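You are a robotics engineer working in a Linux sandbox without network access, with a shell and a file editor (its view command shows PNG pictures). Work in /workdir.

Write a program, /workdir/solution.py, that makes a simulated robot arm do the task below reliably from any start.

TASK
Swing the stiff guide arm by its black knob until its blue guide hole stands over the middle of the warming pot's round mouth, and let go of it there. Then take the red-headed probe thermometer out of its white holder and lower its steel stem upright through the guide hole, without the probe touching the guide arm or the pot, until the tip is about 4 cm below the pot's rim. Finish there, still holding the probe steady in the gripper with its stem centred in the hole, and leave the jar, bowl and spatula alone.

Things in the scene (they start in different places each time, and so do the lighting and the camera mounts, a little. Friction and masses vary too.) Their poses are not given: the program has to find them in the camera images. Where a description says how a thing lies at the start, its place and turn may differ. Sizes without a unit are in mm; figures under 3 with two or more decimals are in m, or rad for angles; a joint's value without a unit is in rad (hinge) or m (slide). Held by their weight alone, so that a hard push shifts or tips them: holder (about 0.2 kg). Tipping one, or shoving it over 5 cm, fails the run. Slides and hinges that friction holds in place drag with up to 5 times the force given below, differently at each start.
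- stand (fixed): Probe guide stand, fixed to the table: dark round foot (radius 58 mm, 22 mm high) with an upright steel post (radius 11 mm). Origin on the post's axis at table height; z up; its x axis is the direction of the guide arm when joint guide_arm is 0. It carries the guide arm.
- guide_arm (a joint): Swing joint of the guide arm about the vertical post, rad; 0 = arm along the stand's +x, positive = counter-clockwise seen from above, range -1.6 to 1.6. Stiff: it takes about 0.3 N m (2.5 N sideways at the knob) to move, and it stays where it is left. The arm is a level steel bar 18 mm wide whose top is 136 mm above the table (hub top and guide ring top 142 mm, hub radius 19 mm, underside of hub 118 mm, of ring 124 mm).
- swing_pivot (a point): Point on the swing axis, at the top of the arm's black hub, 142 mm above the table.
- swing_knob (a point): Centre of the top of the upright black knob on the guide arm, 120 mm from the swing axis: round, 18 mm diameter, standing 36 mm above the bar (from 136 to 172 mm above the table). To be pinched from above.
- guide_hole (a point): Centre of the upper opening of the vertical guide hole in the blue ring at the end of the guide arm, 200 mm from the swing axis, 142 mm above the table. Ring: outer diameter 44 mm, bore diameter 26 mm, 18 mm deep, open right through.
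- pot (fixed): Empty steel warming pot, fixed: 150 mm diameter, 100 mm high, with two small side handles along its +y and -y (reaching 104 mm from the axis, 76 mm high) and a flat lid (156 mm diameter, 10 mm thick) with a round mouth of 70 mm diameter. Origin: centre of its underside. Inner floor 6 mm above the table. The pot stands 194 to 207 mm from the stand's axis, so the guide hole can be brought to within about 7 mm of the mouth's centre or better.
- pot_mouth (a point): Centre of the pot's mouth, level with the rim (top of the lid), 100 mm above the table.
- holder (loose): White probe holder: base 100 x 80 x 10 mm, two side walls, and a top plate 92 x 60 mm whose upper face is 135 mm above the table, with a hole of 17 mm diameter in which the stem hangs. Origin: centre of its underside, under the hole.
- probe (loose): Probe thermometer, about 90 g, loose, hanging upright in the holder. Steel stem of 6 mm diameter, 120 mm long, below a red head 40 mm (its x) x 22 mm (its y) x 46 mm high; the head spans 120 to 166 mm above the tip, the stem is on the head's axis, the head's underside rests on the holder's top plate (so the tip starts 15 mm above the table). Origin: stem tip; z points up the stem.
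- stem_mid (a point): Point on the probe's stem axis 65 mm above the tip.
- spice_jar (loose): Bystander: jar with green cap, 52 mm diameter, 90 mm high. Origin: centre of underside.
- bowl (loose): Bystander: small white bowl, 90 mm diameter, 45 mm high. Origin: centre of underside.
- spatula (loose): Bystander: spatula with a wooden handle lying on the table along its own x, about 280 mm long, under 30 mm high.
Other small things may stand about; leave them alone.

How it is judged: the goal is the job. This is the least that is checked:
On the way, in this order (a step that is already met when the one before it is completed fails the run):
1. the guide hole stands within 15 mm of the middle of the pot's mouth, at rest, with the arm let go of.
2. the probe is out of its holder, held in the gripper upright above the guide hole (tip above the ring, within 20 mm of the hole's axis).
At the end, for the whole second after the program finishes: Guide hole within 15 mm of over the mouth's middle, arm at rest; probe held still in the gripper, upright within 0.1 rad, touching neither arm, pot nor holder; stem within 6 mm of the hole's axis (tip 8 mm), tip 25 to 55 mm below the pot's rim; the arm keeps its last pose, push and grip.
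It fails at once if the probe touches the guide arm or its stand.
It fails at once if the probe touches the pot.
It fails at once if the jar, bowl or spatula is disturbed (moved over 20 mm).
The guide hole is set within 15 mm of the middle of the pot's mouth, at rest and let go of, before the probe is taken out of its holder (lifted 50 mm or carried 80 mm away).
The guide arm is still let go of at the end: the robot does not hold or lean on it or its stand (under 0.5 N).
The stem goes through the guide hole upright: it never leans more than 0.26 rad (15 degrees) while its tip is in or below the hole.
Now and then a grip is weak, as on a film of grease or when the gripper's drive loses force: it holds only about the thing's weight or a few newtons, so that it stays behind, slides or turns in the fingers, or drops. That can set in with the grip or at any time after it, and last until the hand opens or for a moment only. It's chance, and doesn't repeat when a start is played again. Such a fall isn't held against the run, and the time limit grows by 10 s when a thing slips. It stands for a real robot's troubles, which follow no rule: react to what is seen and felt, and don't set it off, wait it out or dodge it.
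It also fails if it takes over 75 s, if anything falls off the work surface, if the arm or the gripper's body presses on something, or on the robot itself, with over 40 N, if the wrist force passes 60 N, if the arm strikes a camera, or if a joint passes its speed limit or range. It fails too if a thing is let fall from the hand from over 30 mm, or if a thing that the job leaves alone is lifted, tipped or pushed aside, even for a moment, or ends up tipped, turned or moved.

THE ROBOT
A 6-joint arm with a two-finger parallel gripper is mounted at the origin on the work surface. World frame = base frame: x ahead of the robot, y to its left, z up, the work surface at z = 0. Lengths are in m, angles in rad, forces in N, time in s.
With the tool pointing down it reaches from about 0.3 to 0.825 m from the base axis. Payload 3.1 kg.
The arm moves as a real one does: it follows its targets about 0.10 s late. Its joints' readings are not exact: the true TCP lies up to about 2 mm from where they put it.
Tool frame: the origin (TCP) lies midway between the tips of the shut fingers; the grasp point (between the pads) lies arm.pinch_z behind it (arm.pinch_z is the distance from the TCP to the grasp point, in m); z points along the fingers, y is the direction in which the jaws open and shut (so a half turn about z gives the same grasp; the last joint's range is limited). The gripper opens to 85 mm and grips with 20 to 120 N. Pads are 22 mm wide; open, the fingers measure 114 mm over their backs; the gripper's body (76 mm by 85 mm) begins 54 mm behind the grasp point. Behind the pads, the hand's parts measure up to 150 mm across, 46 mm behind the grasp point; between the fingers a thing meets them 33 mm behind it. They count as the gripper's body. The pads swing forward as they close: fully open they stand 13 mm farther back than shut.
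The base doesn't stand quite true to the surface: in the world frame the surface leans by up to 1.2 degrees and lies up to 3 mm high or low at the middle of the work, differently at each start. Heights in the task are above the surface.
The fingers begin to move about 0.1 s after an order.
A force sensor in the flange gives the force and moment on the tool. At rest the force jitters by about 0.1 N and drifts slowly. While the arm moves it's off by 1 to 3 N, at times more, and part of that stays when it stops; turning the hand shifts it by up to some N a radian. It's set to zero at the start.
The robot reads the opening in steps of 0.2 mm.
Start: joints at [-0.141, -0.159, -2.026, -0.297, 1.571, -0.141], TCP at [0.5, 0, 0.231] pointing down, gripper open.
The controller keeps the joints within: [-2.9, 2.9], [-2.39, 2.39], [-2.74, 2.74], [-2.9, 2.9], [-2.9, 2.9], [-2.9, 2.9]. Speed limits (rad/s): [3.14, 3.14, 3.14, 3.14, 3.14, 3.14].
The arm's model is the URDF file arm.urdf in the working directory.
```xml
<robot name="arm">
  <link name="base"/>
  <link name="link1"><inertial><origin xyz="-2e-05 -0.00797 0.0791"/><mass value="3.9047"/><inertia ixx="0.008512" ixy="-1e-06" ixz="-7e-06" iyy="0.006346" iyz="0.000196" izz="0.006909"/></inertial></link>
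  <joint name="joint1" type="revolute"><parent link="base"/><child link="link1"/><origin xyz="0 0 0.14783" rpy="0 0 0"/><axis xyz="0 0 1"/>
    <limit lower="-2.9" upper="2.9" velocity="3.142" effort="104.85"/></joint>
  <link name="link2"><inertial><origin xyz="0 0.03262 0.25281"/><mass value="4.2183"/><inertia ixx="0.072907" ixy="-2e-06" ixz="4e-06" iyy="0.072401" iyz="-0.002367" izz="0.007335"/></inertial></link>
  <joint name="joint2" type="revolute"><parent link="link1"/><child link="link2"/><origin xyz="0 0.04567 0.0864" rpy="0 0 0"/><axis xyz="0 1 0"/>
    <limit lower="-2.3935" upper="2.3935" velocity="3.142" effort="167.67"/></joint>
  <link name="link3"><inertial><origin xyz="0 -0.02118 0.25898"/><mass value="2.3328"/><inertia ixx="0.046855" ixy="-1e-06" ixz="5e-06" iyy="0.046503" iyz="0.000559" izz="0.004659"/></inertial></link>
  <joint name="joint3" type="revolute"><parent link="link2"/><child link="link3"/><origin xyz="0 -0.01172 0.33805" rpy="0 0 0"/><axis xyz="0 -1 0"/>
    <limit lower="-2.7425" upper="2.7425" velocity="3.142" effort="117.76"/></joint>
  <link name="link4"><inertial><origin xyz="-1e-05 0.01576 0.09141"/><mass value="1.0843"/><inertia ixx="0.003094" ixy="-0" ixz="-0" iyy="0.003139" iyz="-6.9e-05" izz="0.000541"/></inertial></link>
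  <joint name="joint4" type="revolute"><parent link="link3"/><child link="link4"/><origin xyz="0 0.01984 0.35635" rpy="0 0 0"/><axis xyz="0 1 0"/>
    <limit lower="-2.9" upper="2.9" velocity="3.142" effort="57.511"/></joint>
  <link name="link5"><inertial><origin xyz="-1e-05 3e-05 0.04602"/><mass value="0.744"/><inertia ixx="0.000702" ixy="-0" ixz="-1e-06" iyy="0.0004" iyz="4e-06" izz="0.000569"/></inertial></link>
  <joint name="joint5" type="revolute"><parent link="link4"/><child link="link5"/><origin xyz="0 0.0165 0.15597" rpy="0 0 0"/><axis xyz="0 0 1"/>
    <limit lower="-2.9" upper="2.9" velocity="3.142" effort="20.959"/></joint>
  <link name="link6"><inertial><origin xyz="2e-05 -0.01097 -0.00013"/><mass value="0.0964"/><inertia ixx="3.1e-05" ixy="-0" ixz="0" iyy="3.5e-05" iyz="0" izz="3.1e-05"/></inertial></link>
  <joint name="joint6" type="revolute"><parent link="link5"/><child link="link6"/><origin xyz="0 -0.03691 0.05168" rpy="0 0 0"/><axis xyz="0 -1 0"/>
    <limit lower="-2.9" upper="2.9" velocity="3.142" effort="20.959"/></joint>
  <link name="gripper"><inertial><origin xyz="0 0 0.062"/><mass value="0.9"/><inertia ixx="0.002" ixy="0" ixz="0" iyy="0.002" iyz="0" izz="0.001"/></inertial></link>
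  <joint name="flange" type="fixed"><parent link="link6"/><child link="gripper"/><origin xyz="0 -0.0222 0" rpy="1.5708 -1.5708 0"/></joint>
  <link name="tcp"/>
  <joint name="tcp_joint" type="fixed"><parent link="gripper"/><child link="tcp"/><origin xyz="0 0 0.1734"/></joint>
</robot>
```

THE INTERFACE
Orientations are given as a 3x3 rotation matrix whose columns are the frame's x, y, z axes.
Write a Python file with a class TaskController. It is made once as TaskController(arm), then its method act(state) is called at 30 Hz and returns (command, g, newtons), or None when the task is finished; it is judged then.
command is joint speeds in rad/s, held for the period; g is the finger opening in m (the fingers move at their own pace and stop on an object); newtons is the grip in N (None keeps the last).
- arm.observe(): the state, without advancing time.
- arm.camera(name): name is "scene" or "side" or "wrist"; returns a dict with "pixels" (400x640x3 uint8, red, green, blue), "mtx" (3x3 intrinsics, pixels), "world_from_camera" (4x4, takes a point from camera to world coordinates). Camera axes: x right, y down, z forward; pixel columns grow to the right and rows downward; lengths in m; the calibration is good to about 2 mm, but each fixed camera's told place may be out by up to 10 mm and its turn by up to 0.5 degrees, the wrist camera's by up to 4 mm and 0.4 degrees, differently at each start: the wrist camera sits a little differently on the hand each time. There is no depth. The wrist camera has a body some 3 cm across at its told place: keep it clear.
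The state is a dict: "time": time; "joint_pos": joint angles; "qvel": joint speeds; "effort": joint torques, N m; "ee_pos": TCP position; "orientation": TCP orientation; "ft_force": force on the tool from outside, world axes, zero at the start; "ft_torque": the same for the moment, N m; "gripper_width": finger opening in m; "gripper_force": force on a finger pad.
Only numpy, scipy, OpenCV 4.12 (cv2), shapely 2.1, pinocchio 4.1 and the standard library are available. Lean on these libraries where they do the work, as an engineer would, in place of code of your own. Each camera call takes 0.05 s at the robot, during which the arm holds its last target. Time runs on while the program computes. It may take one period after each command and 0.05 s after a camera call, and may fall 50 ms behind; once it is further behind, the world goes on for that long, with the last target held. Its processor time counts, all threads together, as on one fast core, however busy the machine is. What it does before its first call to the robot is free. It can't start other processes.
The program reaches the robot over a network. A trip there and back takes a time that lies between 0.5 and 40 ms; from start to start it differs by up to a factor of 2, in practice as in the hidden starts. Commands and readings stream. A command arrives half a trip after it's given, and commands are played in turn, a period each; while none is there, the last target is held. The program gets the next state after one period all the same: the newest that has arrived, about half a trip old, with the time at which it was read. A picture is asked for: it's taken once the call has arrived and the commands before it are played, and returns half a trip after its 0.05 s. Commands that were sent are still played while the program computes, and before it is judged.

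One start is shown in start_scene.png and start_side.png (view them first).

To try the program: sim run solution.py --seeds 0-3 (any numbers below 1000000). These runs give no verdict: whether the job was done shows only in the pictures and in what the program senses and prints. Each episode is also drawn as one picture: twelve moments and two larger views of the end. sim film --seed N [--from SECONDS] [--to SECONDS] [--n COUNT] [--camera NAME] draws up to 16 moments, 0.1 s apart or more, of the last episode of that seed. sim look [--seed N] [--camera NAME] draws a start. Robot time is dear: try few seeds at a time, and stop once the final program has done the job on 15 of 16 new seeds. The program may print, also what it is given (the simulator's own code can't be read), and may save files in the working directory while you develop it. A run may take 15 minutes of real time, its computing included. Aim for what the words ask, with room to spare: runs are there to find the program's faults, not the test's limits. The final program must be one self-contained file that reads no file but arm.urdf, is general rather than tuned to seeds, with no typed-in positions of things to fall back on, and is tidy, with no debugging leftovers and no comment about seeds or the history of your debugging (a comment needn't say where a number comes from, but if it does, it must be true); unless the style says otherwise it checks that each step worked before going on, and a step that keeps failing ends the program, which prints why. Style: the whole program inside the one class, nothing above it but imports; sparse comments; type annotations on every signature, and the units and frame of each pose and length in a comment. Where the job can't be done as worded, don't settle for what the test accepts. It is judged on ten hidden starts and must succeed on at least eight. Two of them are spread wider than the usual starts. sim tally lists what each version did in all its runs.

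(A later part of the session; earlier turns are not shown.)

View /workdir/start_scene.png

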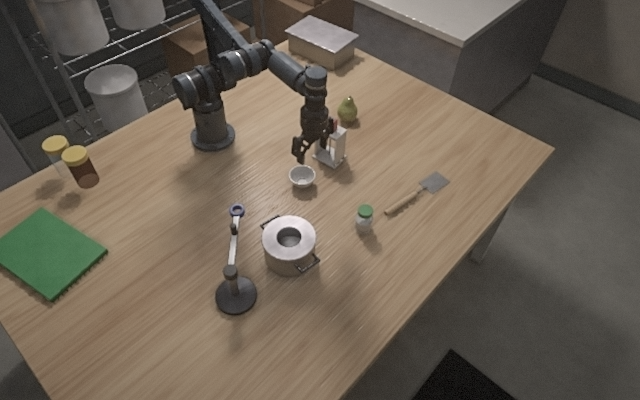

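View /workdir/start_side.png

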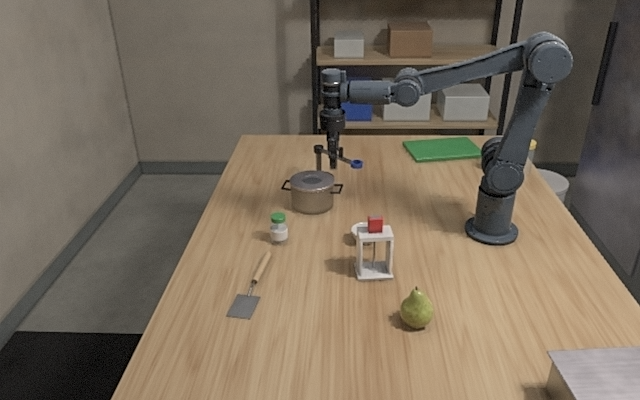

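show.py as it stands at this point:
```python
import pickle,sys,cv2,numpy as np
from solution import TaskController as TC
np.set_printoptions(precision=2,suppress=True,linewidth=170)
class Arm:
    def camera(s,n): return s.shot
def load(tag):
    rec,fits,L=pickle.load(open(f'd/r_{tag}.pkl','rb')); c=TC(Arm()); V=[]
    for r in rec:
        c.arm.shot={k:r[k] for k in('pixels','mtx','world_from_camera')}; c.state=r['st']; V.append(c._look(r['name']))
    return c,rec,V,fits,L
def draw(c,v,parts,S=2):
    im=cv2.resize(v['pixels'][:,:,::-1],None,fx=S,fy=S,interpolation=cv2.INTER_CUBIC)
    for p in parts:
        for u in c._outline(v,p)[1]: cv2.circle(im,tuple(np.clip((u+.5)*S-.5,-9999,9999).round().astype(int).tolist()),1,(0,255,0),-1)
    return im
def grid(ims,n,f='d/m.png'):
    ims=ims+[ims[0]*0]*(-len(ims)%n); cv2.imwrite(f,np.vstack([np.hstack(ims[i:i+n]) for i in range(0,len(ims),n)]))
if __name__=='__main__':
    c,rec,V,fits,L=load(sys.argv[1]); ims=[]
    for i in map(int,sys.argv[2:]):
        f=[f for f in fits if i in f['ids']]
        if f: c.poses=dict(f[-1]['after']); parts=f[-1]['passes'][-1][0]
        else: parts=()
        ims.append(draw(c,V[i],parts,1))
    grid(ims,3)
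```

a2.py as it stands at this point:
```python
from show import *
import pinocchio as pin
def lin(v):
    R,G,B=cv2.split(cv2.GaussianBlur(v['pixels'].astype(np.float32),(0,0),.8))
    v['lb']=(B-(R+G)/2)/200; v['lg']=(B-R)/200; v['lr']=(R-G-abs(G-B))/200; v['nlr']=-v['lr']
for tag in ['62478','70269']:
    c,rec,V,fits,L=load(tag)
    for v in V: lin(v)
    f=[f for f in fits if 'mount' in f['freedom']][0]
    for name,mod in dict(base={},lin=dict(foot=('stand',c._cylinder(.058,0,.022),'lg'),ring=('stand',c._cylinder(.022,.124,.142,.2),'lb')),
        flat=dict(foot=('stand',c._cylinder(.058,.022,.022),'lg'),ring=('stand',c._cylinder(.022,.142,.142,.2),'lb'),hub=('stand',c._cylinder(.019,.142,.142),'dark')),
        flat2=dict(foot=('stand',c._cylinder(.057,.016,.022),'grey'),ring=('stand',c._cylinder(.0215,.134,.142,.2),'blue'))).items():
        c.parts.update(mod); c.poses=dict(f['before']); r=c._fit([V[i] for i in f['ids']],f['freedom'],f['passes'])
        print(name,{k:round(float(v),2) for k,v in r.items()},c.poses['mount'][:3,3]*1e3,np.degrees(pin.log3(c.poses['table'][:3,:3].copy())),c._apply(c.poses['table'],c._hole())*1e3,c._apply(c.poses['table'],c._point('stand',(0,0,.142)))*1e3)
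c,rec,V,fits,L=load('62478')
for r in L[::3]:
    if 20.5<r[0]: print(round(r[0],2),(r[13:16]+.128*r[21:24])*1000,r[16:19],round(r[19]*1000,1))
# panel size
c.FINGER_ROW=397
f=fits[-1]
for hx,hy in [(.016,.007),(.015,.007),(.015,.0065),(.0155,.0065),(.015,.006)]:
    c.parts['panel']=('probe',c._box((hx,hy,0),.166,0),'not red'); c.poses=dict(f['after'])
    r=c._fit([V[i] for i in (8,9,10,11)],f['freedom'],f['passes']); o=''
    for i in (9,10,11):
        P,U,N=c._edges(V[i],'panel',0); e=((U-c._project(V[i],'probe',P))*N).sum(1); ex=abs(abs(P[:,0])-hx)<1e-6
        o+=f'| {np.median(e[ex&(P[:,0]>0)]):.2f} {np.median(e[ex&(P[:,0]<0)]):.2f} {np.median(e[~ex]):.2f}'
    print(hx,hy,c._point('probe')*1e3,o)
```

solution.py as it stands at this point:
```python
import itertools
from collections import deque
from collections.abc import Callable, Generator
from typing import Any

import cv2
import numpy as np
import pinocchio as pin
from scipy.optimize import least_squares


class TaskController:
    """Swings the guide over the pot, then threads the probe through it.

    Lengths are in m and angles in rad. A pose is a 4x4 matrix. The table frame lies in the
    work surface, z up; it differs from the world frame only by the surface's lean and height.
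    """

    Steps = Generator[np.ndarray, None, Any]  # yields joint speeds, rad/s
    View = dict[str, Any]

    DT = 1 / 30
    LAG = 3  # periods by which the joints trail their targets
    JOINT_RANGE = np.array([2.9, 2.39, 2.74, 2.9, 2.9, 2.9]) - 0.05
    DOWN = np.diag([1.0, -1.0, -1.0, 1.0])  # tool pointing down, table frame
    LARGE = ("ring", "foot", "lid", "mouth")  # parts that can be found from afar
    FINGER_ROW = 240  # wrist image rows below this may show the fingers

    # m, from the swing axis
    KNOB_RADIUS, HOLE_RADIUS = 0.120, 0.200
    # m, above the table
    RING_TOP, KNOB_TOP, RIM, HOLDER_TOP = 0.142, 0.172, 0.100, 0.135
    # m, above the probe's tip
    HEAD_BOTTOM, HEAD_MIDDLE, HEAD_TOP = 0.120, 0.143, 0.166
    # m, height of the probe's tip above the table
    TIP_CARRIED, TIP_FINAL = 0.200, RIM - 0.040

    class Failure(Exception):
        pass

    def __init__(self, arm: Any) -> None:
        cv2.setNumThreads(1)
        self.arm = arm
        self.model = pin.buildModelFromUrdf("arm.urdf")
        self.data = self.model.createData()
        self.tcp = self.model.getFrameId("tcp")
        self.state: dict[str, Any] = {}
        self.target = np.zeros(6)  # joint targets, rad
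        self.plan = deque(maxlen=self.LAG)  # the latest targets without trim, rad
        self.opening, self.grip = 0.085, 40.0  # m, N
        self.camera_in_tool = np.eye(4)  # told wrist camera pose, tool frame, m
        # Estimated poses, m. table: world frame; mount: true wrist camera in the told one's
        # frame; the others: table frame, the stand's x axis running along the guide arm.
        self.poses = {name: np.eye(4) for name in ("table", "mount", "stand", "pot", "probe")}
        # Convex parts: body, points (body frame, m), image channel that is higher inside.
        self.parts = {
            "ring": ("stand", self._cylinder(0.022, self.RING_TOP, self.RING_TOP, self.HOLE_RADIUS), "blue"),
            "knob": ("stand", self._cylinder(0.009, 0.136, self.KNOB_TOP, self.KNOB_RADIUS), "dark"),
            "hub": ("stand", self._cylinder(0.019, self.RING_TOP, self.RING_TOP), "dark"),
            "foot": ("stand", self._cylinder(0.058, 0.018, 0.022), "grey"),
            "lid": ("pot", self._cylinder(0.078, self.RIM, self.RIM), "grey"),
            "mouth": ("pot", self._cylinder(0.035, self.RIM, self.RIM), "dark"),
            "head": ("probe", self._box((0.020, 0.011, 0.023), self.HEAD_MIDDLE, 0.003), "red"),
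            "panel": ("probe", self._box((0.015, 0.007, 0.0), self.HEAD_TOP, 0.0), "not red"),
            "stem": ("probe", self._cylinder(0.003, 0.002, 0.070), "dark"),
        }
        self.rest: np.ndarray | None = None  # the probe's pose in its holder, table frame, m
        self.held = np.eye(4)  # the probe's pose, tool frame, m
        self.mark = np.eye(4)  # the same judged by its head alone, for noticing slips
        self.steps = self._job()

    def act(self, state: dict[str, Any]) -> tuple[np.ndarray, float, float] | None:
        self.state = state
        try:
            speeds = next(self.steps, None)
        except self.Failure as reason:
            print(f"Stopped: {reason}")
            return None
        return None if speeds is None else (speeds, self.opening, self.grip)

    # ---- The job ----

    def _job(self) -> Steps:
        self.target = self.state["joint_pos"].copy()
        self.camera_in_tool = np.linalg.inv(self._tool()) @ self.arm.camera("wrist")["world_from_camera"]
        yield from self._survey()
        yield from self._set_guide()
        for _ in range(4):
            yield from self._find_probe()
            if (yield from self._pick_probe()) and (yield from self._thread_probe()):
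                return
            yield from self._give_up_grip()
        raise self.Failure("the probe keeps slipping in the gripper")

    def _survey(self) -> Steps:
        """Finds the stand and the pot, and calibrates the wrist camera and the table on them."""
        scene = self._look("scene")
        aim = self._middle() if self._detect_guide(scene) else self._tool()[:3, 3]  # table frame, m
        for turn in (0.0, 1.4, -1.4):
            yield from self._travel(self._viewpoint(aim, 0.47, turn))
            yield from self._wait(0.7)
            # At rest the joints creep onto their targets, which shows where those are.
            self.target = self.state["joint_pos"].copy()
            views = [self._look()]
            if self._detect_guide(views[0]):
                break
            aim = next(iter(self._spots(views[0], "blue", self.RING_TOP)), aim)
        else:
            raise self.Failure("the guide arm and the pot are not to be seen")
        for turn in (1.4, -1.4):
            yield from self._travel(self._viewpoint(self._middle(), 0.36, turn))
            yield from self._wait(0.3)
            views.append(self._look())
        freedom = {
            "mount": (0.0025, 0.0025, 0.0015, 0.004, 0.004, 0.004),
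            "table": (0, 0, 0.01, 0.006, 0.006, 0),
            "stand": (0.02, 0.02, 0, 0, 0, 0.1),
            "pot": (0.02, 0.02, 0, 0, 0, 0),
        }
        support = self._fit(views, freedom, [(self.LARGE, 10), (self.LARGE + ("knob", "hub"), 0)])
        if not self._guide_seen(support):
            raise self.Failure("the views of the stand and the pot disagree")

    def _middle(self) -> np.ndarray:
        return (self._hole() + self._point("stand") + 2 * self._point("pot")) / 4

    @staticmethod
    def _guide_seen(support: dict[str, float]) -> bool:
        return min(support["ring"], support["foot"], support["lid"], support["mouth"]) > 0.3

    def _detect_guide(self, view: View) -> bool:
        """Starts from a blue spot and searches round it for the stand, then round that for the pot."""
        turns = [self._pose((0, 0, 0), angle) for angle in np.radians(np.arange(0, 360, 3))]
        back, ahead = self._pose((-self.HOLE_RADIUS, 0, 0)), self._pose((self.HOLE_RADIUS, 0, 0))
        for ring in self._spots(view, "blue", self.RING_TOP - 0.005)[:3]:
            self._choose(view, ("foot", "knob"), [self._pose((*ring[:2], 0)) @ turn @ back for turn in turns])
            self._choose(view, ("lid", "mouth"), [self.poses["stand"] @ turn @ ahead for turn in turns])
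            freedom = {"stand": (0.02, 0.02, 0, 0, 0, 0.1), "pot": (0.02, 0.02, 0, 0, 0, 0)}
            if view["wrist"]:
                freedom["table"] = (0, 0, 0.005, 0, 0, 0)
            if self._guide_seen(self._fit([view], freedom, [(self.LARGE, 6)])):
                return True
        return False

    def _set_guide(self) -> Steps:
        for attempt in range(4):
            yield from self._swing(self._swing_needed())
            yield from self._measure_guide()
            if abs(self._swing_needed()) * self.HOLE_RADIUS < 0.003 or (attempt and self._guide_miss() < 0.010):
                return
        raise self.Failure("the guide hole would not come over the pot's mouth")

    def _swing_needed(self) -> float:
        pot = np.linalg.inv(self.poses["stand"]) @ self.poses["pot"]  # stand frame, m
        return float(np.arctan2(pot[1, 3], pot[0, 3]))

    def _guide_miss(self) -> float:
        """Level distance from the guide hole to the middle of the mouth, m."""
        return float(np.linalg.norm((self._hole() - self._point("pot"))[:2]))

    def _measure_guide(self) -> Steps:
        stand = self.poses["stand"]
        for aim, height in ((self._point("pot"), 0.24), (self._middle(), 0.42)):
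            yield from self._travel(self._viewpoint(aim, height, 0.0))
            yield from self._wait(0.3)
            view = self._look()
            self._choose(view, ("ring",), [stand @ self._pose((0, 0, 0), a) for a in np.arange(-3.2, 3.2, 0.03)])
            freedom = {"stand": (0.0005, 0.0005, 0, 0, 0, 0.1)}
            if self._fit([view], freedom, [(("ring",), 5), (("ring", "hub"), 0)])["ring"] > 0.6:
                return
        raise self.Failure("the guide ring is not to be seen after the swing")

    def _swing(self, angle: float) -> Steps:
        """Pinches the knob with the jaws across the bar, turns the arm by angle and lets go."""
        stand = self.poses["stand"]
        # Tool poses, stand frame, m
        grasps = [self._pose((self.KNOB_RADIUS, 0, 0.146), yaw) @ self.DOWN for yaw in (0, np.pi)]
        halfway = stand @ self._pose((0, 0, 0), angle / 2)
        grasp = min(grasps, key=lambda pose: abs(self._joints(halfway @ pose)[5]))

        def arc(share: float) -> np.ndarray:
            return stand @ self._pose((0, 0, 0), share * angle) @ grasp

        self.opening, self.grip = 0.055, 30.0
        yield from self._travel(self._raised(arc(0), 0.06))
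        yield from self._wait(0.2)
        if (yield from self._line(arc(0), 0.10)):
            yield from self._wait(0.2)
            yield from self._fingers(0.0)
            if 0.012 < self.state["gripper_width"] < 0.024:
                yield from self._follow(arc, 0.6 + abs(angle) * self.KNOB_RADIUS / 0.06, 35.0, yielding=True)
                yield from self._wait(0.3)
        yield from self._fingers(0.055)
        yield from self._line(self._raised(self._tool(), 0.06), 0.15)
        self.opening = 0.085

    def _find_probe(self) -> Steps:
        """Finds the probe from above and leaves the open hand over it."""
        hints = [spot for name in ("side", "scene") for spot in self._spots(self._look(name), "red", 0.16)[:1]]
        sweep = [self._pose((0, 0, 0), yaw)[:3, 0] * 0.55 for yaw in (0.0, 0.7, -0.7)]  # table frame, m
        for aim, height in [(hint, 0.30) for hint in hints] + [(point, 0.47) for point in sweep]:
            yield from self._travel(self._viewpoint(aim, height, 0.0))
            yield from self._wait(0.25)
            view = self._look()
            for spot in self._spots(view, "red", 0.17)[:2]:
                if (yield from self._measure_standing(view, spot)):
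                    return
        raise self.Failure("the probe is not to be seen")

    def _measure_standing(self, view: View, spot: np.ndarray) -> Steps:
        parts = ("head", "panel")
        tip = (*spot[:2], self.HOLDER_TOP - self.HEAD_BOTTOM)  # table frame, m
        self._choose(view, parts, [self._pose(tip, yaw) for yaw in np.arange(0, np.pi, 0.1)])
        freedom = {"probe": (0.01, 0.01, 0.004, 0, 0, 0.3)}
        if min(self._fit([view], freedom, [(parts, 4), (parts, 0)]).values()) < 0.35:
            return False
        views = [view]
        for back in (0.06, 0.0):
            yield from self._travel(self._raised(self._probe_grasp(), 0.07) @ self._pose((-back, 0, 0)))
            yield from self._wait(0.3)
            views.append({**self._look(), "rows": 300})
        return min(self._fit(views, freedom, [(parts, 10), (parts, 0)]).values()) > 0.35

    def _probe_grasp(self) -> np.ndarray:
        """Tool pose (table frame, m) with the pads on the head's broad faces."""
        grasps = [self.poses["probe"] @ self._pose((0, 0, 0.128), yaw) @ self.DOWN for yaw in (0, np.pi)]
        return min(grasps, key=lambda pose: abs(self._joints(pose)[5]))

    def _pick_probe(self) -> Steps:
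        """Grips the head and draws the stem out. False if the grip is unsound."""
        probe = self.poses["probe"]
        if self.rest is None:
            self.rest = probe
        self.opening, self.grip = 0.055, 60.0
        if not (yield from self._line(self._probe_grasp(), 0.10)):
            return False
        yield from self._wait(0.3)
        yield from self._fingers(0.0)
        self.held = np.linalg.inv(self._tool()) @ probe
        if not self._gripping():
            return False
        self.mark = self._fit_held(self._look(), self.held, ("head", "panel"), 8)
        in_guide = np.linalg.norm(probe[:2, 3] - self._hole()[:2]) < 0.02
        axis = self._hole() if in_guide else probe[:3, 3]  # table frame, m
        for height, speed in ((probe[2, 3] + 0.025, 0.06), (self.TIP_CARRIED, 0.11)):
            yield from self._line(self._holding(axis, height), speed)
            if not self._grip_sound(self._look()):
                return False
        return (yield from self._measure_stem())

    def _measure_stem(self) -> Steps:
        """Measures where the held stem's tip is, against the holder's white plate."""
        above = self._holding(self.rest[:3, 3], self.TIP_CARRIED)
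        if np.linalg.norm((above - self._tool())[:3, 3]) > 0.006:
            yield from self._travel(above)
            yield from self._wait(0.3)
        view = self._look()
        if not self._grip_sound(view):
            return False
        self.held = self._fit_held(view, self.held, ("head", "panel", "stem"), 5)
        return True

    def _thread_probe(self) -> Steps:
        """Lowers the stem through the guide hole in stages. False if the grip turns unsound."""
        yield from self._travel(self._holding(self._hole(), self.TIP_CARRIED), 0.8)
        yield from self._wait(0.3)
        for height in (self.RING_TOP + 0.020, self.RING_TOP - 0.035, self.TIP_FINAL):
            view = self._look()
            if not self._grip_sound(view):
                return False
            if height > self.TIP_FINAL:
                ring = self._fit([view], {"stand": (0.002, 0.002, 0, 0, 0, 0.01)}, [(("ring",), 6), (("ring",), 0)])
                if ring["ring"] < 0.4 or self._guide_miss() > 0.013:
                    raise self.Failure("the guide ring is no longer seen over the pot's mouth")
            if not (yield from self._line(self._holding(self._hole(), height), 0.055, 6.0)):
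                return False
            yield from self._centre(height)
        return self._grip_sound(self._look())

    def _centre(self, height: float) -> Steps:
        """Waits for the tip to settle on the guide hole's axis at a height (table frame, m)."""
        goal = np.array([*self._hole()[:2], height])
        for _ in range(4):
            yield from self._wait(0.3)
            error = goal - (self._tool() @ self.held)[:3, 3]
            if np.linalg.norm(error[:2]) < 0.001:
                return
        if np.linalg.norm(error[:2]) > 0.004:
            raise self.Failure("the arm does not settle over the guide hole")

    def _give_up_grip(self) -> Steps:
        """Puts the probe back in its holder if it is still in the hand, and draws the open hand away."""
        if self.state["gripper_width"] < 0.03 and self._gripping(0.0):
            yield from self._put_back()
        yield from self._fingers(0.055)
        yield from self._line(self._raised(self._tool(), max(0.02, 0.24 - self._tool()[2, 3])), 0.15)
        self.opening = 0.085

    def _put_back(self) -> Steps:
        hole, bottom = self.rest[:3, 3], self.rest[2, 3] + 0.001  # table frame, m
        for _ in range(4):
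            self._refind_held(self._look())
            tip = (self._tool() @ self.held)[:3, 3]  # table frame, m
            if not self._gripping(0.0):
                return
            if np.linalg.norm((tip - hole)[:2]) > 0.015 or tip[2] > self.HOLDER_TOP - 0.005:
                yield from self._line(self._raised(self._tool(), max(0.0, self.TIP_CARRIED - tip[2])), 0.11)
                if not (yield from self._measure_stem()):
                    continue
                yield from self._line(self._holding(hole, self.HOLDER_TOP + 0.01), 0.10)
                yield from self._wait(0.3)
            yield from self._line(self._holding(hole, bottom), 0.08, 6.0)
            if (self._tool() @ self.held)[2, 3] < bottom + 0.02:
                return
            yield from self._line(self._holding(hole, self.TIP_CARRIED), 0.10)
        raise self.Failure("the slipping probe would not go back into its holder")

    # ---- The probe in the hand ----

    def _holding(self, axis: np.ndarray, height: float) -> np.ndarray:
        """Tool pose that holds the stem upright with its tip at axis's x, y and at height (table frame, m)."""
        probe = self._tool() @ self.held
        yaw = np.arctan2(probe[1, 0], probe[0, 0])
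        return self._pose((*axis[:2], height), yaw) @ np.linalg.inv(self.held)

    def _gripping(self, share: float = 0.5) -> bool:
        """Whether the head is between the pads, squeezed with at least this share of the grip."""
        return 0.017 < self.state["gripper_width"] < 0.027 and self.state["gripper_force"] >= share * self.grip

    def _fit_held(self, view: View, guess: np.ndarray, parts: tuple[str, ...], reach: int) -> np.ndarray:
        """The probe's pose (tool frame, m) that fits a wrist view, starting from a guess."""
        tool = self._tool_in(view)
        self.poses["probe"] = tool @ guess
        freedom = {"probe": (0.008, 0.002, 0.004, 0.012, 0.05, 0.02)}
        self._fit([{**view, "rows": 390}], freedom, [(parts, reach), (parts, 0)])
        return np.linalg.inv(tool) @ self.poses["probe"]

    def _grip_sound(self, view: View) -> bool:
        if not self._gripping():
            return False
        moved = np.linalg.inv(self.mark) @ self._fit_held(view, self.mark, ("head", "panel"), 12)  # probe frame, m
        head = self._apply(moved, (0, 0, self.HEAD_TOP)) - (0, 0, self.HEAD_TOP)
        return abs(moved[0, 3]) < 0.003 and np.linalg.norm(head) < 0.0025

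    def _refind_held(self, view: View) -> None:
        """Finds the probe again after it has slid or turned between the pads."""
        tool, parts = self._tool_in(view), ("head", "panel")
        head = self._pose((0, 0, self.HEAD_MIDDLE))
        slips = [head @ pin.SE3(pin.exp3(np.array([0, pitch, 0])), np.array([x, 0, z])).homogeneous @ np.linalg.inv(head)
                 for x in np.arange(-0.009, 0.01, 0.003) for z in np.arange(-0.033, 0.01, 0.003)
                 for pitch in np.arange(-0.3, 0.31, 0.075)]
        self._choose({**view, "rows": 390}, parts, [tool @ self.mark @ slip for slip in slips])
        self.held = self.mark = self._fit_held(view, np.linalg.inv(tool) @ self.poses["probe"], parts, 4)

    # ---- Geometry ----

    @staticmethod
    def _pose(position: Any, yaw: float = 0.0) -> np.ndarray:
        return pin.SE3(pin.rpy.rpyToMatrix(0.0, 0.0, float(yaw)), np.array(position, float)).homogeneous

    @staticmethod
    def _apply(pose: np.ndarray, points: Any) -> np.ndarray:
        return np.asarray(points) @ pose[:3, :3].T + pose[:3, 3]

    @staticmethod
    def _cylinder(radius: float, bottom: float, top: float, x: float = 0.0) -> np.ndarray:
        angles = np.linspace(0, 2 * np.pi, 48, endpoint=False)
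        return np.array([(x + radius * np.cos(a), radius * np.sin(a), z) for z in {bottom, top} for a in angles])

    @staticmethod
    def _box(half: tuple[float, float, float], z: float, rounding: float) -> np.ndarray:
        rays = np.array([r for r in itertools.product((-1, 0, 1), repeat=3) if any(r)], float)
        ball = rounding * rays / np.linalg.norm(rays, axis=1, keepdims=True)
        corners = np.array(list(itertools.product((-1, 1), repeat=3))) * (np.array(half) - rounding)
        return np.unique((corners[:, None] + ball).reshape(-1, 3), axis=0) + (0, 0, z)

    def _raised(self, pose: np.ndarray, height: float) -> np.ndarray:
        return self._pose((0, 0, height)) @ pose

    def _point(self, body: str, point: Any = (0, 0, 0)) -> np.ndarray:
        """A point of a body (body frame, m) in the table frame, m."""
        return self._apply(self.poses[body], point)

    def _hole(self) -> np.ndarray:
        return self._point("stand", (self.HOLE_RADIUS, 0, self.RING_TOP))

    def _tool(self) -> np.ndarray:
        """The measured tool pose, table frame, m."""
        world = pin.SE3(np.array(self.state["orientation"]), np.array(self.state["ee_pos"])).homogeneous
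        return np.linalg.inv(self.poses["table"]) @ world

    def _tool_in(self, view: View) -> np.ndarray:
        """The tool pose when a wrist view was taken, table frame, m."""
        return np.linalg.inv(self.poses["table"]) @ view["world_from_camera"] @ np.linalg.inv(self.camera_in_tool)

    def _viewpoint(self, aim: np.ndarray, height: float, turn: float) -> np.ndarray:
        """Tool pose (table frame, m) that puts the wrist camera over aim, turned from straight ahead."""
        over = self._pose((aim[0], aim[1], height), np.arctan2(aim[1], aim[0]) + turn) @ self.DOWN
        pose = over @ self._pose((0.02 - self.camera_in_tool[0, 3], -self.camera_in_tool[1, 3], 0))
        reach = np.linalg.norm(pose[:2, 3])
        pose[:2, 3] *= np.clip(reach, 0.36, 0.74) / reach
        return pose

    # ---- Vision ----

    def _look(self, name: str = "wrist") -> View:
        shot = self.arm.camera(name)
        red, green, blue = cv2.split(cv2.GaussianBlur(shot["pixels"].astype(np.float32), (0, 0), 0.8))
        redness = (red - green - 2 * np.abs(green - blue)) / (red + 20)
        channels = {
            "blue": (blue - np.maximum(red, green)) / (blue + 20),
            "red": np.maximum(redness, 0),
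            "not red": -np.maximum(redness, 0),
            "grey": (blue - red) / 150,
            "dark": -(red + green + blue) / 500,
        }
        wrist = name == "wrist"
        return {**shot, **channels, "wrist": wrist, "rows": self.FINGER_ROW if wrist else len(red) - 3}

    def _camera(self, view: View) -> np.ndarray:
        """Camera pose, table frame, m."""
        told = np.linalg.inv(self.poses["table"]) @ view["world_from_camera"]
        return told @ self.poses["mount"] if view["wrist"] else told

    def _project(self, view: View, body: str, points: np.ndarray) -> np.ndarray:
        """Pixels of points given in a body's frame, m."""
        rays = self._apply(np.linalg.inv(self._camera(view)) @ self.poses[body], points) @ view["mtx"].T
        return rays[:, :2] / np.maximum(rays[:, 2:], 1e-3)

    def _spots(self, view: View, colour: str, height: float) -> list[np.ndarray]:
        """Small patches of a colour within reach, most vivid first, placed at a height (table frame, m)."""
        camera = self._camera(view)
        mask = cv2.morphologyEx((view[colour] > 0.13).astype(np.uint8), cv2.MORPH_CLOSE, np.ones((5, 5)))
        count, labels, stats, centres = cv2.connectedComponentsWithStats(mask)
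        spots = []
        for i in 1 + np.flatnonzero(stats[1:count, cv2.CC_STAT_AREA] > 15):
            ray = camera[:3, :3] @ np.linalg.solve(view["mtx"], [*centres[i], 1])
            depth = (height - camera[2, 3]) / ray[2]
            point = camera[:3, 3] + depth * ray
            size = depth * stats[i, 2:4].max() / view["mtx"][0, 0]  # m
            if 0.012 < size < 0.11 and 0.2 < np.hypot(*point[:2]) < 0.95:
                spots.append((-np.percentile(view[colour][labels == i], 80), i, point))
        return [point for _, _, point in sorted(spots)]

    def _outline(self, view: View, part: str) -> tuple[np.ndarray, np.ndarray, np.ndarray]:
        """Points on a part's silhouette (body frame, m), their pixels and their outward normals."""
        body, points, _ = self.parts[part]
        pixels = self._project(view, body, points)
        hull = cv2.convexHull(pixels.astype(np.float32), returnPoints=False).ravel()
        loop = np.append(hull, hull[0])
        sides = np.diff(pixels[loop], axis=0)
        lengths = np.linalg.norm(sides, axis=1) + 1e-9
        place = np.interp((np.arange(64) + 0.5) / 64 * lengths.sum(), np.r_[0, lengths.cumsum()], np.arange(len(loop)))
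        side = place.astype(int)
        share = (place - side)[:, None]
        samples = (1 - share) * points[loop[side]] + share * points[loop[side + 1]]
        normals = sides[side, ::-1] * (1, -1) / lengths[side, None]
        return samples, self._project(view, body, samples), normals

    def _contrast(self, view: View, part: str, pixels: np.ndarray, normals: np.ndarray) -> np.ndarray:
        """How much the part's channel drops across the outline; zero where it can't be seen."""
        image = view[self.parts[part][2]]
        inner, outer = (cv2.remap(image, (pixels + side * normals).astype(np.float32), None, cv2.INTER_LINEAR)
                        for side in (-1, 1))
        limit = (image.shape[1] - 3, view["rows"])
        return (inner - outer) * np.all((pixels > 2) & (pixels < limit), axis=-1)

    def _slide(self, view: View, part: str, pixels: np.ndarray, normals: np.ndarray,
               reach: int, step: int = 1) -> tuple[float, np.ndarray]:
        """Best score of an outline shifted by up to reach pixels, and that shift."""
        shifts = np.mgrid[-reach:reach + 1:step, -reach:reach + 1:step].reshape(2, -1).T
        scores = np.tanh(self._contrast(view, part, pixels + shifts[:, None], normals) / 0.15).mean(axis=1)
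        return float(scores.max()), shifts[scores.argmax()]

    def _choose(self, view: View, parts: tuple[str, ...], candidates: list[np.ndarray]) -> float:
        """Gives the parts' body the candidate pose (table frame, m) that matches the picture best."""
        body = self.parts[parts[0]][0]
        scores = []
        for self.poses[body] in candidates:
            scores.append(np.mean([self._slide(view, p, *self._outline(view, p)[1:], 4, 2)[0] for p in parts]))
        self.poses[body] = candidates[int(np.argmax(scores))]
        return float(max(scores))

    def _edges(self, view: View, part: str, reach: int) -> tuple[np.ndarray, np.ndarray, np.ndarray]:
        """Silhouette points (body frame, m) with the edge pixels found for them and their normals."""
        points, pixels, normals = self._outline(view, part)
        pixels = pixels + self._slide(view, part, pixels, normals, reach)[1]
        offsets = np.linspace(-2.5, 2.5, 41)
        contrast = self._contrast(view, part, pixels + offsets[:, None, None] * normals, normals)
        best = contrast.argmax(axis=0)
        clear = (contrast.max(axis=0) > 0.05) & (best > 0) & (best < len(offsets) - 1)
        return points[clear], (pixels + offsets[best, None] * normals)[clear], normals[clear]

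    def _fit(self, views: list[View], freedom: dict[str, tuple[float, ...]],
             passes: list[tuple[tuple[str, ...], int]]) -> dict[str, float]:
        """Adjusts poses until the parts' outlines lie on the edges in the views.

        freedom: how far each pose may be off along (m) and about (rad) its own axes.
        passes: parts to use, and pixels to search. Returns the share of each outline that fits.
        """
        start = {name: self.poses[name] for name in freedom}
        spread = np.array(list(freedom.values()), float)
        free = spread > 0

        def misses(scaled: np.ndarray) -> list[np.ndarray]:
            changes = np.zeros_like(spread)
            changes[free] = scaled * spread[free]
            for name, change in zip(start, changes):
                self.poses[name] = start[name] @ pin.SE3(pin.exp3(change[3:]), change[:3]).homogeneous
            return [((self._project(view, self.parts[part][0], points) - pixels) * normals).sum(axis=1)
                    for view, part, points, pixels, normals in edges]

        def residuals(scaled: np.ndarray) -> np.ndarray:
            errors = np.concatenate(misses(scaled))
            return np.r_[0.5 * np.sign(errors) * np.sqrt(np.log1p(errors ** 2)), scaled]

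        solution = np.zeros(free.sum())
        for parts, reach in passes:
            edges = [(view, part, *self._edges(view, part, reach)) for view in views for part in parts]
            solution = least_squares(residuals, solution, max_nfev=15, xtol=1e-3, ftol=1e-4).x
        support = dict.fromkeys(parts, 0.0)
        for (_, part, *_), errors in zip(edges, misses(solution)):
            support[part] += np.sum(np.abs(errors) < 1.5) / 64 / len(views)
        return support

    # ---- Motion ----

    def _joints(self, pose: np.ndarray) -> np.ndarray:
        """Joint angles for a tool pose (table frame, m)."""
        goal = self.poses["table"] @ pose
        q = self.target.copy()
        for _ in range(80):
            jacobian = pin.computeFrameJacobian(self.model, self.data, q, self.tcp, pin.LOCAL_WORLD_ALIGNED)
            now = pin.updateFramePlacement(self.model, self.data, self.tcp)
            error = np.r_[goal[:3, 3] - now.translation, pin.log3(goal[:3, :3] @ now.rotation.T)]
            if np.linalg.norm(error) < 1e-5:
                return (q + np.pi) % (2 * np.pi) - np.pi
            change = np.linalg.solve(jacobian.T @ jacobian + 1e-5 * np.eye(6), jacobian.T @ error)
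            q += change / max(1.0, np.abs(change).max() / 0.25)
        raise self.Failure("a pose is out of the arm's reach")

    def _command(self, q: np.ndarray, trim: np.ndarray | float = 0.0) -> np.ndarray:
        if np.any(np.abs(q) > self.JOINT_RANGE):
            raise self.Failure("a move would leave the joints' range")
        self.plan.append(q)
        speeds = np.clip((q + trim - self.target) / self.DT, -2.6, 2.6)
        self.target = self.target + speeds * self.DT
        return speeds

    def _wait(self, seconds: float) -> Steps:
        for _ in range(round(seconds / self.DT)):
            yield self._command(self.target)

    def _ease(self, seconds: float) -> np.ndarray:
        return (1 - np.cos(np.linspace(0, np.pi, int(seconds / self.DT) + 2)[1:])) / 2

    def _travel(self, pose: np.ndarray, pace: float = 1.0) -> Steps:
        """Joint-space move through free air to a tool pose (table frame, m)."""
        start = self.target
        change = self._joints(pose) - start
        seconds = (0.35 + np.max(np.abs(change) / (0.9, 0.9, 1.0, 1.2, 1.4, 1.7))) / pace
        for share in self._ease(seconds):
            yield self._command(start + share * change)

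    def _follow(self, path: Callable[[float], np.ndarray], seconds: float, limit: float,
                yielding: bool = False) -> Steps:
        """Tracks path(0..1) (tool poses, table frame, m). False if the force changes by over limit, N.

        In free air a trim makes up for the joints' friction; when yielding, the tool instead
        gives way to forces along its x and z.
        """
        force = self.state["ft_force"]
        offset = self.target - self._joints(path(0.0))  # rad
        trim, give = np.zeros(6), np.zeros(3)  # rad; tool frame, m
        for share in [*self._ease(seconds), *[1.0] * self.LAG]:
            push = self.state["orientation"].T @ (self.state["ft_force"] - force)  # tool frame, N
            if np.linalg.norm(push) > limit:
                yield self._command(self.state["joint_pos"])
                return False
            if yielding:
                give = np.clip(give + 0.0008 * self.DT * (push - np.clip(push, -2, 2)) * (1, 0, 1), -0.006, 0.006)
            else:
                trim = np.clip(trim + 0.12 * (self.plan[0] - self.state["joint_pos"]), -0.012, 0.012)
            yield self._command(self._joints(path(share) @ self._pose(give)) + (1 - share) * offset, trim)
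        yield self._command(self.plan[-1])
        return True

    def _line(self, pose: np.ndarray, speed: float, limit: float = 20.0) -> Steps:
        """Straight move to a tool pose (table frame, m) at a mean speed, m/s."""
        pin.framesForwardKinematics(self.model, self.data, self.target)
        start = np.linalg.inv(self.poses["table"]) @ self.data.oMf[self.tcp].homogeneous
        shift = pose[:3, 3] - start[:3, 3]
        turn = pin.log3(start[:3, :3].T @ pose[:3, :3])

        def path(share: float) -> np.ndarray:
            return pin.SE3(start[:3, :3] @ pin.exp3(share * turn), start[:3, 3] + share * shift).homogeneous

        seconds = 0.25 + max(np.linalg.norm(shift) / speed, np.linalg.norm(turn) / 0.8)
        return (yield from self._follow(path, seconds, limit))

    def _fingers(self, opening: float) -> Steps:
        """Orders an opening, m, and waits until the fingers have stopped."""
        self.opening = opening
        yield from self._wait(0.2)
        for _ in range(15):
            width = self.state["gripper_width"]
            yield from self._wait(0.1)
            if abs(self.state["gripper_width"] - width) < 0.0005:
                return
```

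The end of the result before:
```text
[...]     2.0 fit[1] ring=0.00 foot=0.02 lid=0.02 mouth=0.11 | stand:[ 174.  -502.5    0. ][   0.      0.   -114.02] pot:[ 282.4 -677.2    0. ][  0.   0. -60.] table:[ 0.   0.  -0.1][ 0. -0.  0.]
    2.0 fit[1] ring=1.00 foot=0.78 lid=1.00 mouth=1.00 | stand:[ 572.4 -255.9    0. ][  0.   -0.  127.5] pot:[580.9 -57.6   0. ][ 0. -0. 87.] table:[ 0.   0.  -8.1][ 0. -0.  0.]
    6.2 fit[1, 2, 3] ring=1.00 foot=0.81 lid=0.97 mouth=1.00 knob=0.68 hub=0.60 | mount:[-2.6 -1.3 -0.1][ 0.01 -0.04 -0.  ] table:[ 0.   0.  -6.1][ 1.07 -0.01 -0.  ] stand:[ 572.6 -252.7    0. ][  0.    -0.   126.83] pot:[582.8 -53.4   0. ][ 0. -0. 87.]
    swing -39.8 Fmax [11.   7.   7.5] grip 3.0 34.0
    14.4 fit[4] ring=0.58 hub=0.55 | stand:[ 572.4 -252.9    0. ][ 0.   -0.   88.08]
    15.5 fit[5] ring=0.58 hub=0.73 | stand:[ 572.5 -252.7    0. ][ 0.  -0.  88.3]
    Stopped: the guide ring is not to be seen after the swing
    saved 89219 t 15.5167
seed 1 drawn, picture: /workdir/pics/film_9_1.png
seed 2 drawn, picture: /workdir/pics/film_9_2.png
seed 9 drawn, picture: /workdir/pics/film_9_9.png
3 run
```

```bash
cd /workdir; cat > a3.py <<'E'
from show import *
def crop(tag,ids,box,S=3):
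    c,rec,V,fits,L=load(tag); out=[]
    for i in ids:
        f=[f for f in fits if i in f['ids']][-1]; c.poses=dict(f['after']); x0,y0,x1,y1=box
        out.append(draw(c,V[i],f['passes'][-1][0],S)[y0*S:y1*S,x0*S:x1*S])
    return out
if __name__=='__main__':
    b=(235,150,345,350)
    grid(crop('86668',[10,11,12,13,16,30],b)+crop('70269',[10,13,16,17],b)+crop('89219',[4,5],(265,40,375,240)),6)
E
python3 a3.py
```

View /workdir/d/m.png

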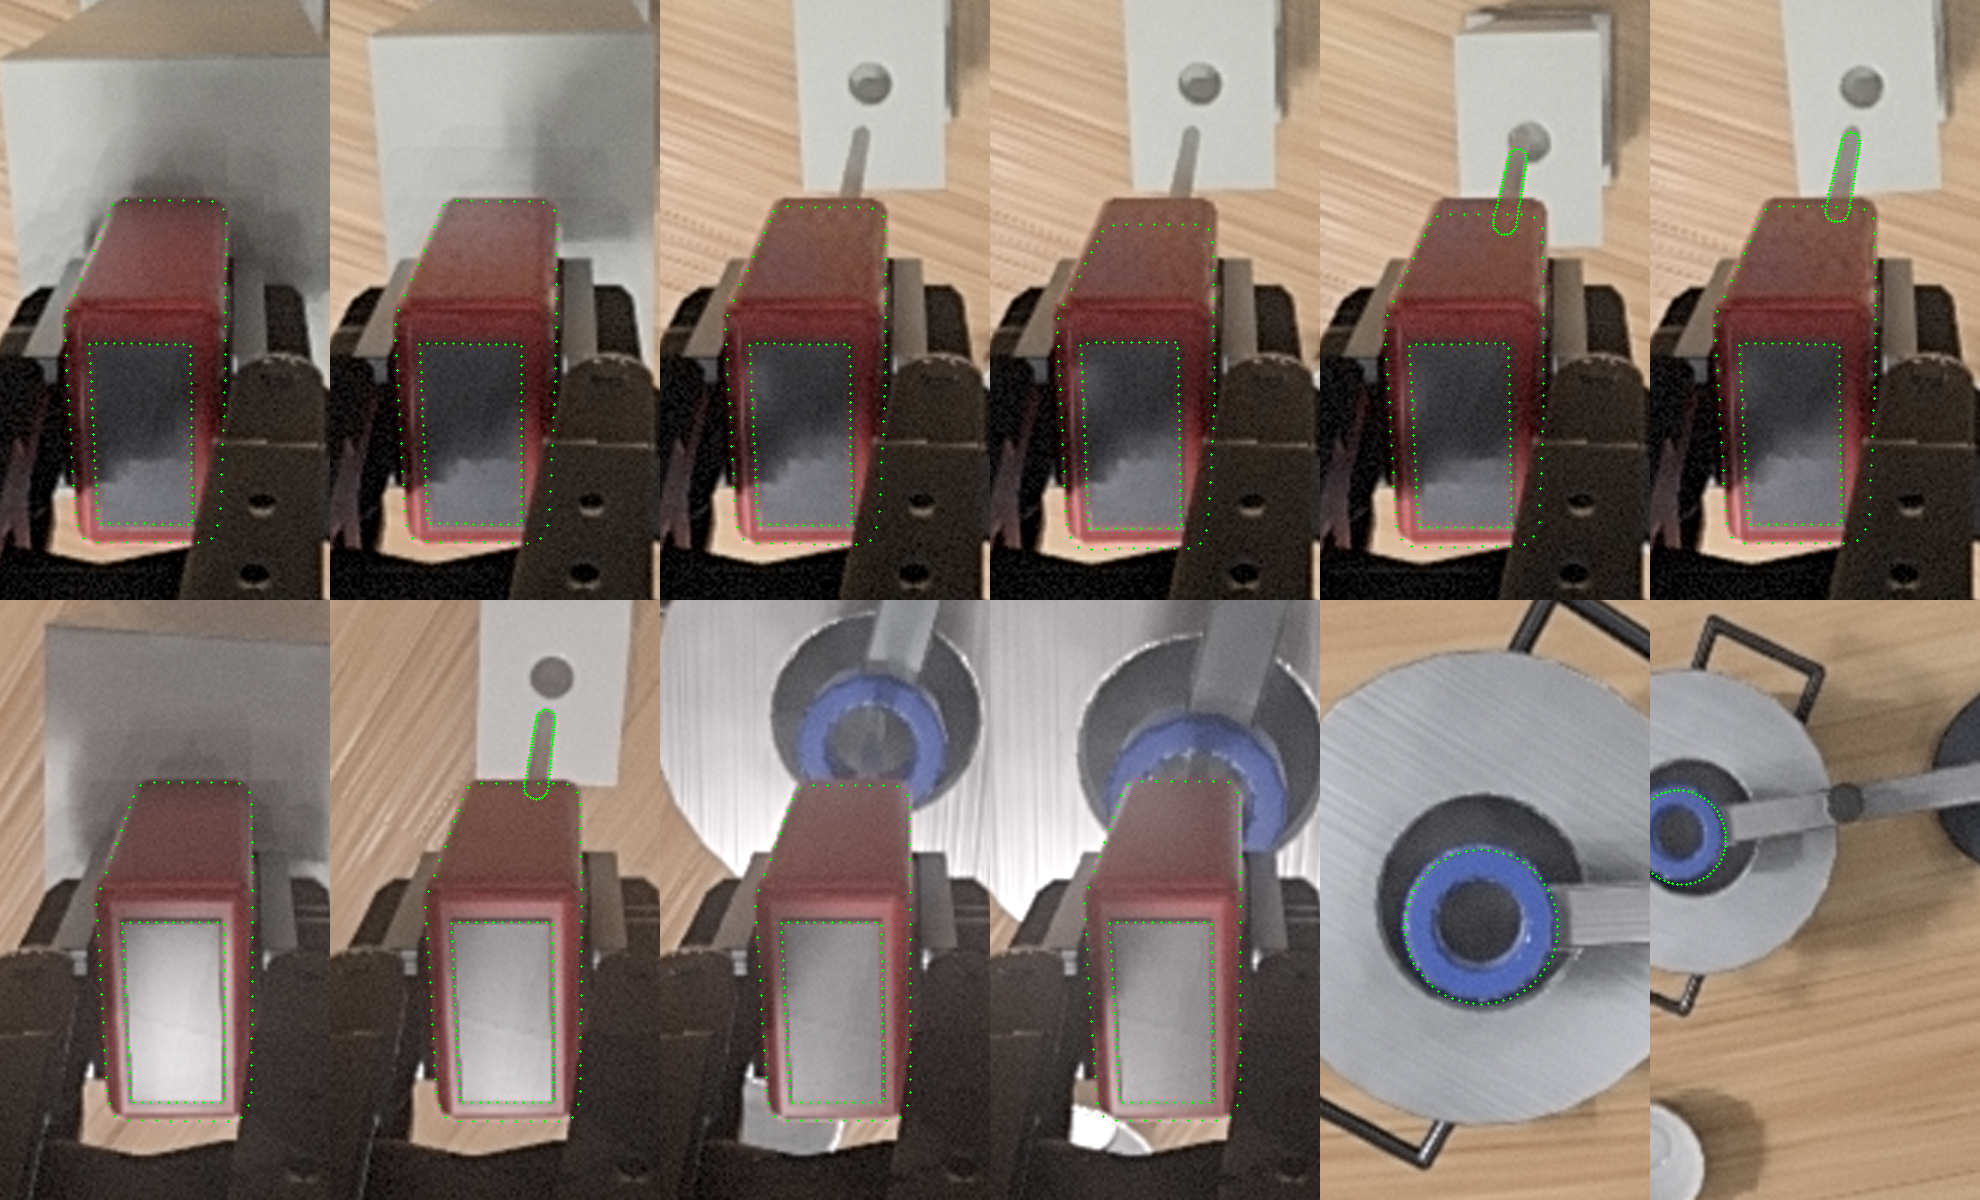

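```bash
cd /workdir; cat > ed.py <<'E'
class Ed:
    def __init__(s,f): s.f=f; s.s=open(f).read()
    def rep(s,a,b):
        assert a in s.s,a
        s.s=s.s.replace(a,b)
    def block(s,a,b,new):
        i=s.s.index(a); j=s.s.index(b,i); s.s=s.s[:i]+new+s.s[j:]
    def save(s): open(s.f,'w').write(s.s)
E
cat > edit2.py <<'E'
from ed import Ed
e=Ed('solution.py')
e.block('        redness = (red','        wrist = name','''        redness = np.maximum(red - green - 2 * np.abs(green - blue), 0) / (red + 20)
        dark = -(red + green + blue) / 500
        channels = {
            "blue": (blue - np.maximum(red, green)) / (blue + 20),
            "red": redness,
            "bluer": (blue - (red + green) / 2) / 150,
            "darker red": redness + 0.5 * dark,
            "not red": -redness,
            "grey": (blue - red) / 150,
            "dark": dark,
        }
''')
e.rep('self.HOLE_RADIUS), "blue")','self.HOLE_RADIUS), "bluer")')
e.rep('0.003), "red")','0.003), "darker red")')
e.save()
E
python3 edit2.py; cat > a4.py <<'E'
from show import *
import pinocchio as pin, warnings; warnings.simplefilter('ignore')
D={t:load(t) for t in ['62478','70269','86668']}
ids={'62478':[12,13,14,16,18,20],'70269':[10,11,12,14,15,16,17],'86668':[10,11,12]}
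for hx,hy,z in [(.015,.007,.166),(.0148,.0066,.166),(.015,.0065,.1662),(.0145,.0065,.1665)]:
  print(hx,hy,z)
  for t,(c,rec,V,fits,L) in D.items():
    c.parts['panel']=('probe',c._box((hx,hy,0),z,0),'not red')
    c.poses=dict(rec[ids[t][0]]['poses']); c.state=rec[1]['st']
    r=rec[ids[t][0]]; T=np.eye(4);T[:3,:3]=r['st']['orientation'];T[:3,3]=r['st']['ee_pos']; c.camera_in_tool=np.linalg.inv(T)@r['world_from_camera']
    held=r['held']; o=''
    for i in ids[t]:
        h=c._fit_held(V[i],held,('head','panel'),8); o+=str(((h-held)[:3,3]*1e3).round(1))
    i=dict(zip(D,[13,12,12]))[t]; h=c._fit_held(V[i],held,('head','panel','stem'),5); 
    v={**V[i],'rows':390};P,U,N=c._edges(v,'panel',0); e=((U-c._project(v,'probe',P))*N).sum(1); ex=abs(abs(P[:,0])-hx)<1e-6
    print(t,o,'stem',((h-held)[:3,3]*1e3).round(1),f'| {np.median(e[ex&(P[:,0]>0)]):.2f} {np.median(e[ex&(P[:,0]<0)]):.2f} {np.median(e[~ex]):.2f}')
# spots in look images
c,rec,V,fits,L=D['86668']; c.poses={k:np.eye(4) for k in c.poses}
for n,r in (('scene',rec[0]),('side',rec[5])):
  for s in range(12):
    c.arm.shot=dict(pixels=cv2.imread(f'd/look_{s}_{n}.png')[:,:,::-1],mtx=r['mtx'],world_from_camera=r['world_from_camera']); v=c._look(n)
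    print(n,s,np.array(c._spots(v,'blue',.137)).round(2).tolist(),np.array(c._spots(v,'red',.16)).round(2).tolist(), c._detect_guide(v) if n=='scene' else '')
E
python3 a4.py
```

```text
0.015 0.007 0.166
62478 [-2.5  0.7 -3.5][-2.7  0.7 -3.5][ 0.6  0.7 -3.3][ 0.1  0.6 -3.2][-3.8  0.5 -2.5][-3.5  0.3 -2.5] stem [-1.1  0.1 -3.4] | 0.87 0.00 -0.25
70269 [ 3.3 -0.  -0.4][ 2.4 -0.4  0. ][ 2.3 -0.4  0.1][ 1.6 -0.1  0.7][ 1.9 -0.2  0.6][-0.  -0.6  1.1][ 1.5 -0.7  0.8] stem [ 0.1 -0.3  0.6] | 0.00 -0.25 -0.25
86668 [ 0.6 -0.3  0.1][0.1 0.3 0.2][ 0.5  0.1 -0.1] stem [-2.2  0.2  0.4] | 0.00 1.37 -0.25
0.0148 0.0066 0.166
62478 [-0.1  0.9 -5.1][-0.2  0.7 -5.3][ 0.   0.6 -5.5][-0.1  0.6 -5.4][-4.2  0.6 -4.3][-4.2  0.4 -4.1] stem [-0.8  0.1 -4.9] | 0.62 0.00 0.19
70269 [ 2.6 -0.2 -0.6][ 1.8 -0.2 -0.3][ 1.7 -0.3 -0.4][ 1.1 -0.1 -0.8][ 1.5 -0.2 -0.6][-0.1 -0.5  0.2][ 1.8 -0.7 -0.7] stem [ 0.3 -0.2 -0.2] | 0.44 -0.12 0.37
86668 [ 0.2 -0.4 -2.9][-0.7  0.1 -2.6][ 0.7 -0.2 -2.8] stem [-1.4  0.2 -2.9] | -0.12 0.19 0.25
0.015 0.0065 0.1662
62478 [ 0.4  0.7 -4.6][ 0.1  0.6 -4.7][ 0.4  0.6 -4.6][ 0.9  0.5 -4.5][-3.4  0.6 -3.3][-3.7  0.3 -3.1] stem [-0.8  0.1 -4.6] | 0.06 -0.12 0.37
70269 [ 2.9 -0.2 -0.1][ 2.2 -0.1 -0.2][ 2.1 -0.3 -0.2][ 1.7 -0.2 -0.3][ 2.  -0.3 -0.3][ 0.5 -0.5  0.4][ 2.4 -0.7 -0.3] stem [ 0.3 -0.2  0.1] | 0.06 -0.25 0.69
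86668 [ 0.9 -0.5 -2.3][-0.   0.  -1.7][ 1.5 -0.2 -2.3] stem [-1.5  0.2 -1.9] | -0.25 0.12 0.56
0.0145 0.0065 0.1665
62478 [-1.6  0.9 -5.2][-1.6  0.7 -5.4][-1.3  0.6 -5.9][-1.4  0.7 -5.8][-5.6  0.7 -4.8][-5.7  0.4 -4.6] stem [-1.2  0.1 -5.3] | 0.87 0.25 0.25
70269 [ 0.7 -0.  -0.9][ 0.3 -0.1 -0.8][ 0.2 -0.3 -0.8][-0.3 -0.1 -0.9][-0.  -0.3 -1. ][-1.6 -0.5 -0.3][ 0.4 -0.6 -1.2] stem [ 0.1 -0.2 -0.8] | 0.69 0.12 0.37
86668 [-1.1 -0.4 -3.5][-2.2  0.1 -3. ][-0.9 -0.3 -3.3] stem [-1.4  0.3 -3.2] | 0.00 0.62 0.37
scene 0 [] [[0.53, 0.28, 0.16]] False
scene 1 [] [[0.59, 0.24, 0.16]] False
scene 2 [[0.44, -0.07, 0.14]] [[0.56, 0.35, 0.16]] True
scene 3 [[0.46, -0.06, 0.14]] [[0.46, 0.29, 0.16]] True
scene 4 [] [[0.67, 0.25, 0.16]] False
scene 5 [[0.37, -0.23, 0.14]] [[0.39, 0.28, 0.16]] True
scene 6 [] [[0.53, 0.23, 0.16]] False
scene 7 [[0.51, -0.06, 0.14]] [[0.58, 0.22, 0.16]] True
scene 8 [] [[0.5, 0.33, 0.16]] False
scene 9 [[0.34, -0.27, 0.14]] [[0.54, 0.16, 0.16]] True
scene 10 [] [[0.42, 0.24, 0.16]] False
scene 11 [[0.36, -0.26, 0.14]] [[0.56, 0.2, 0.16]] True
side 0 [[0.52, -0.03, 0.14]] [[0.52, 0.29, 0.16]] 
side 1 [[0.44, -0.17, 0.14], [-0.41, -0.29, 0.14]] [[0.58, 0.26, 0.16]] 
side 2 [[0.44, -0.06, 0.14], [-0.38, -0.19, 0.14]] [[0.57, 0.35, 0.16]] 
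side 3 [[0.48, -0.02, 0.14]] [[0.48, 0.3, 0.16]] 
side 4 [[0.44, -0.75, 0.14], [0.49, -0.14, 0.14], [-0.35, -0.24, 0.14]] [[0.66, 0.32, 0.16]] 
side 5 [[0.39, -0.17, 0.14], [-0.4, -0.24, 0.14]] [[0.4, 0.32, 0.16]] 
side 6 [[0.55, 0.03, 0.14], [-0.31, -0.11, 0.14]] [[0.53, 0.31, 0.16]] 
side 7 [[0.53, -0.11, 0.14]] [[0.6, 0.19, 0.16]] 
side 8 [[0.4, -0.75, 0.14], [-0.37, -0.22, 0.14]] [[0.46, 0.36, 0.16]] 
side 9 [[0.38, -0.75, 0.14], [0.33, -0.21, 0.14]] [[0.52, 0.22, 0.16]] 
side 10 [[0.39, -0.7, 0.14], [0.41, -0.11, 0.14]] [[0.44, 0.28, 0.16]] 
side 11 [[0.37, -0.3, 0.14], [-0.4, -0.33, 0.14]] [[0.56, 0.2, 0.16]]
```

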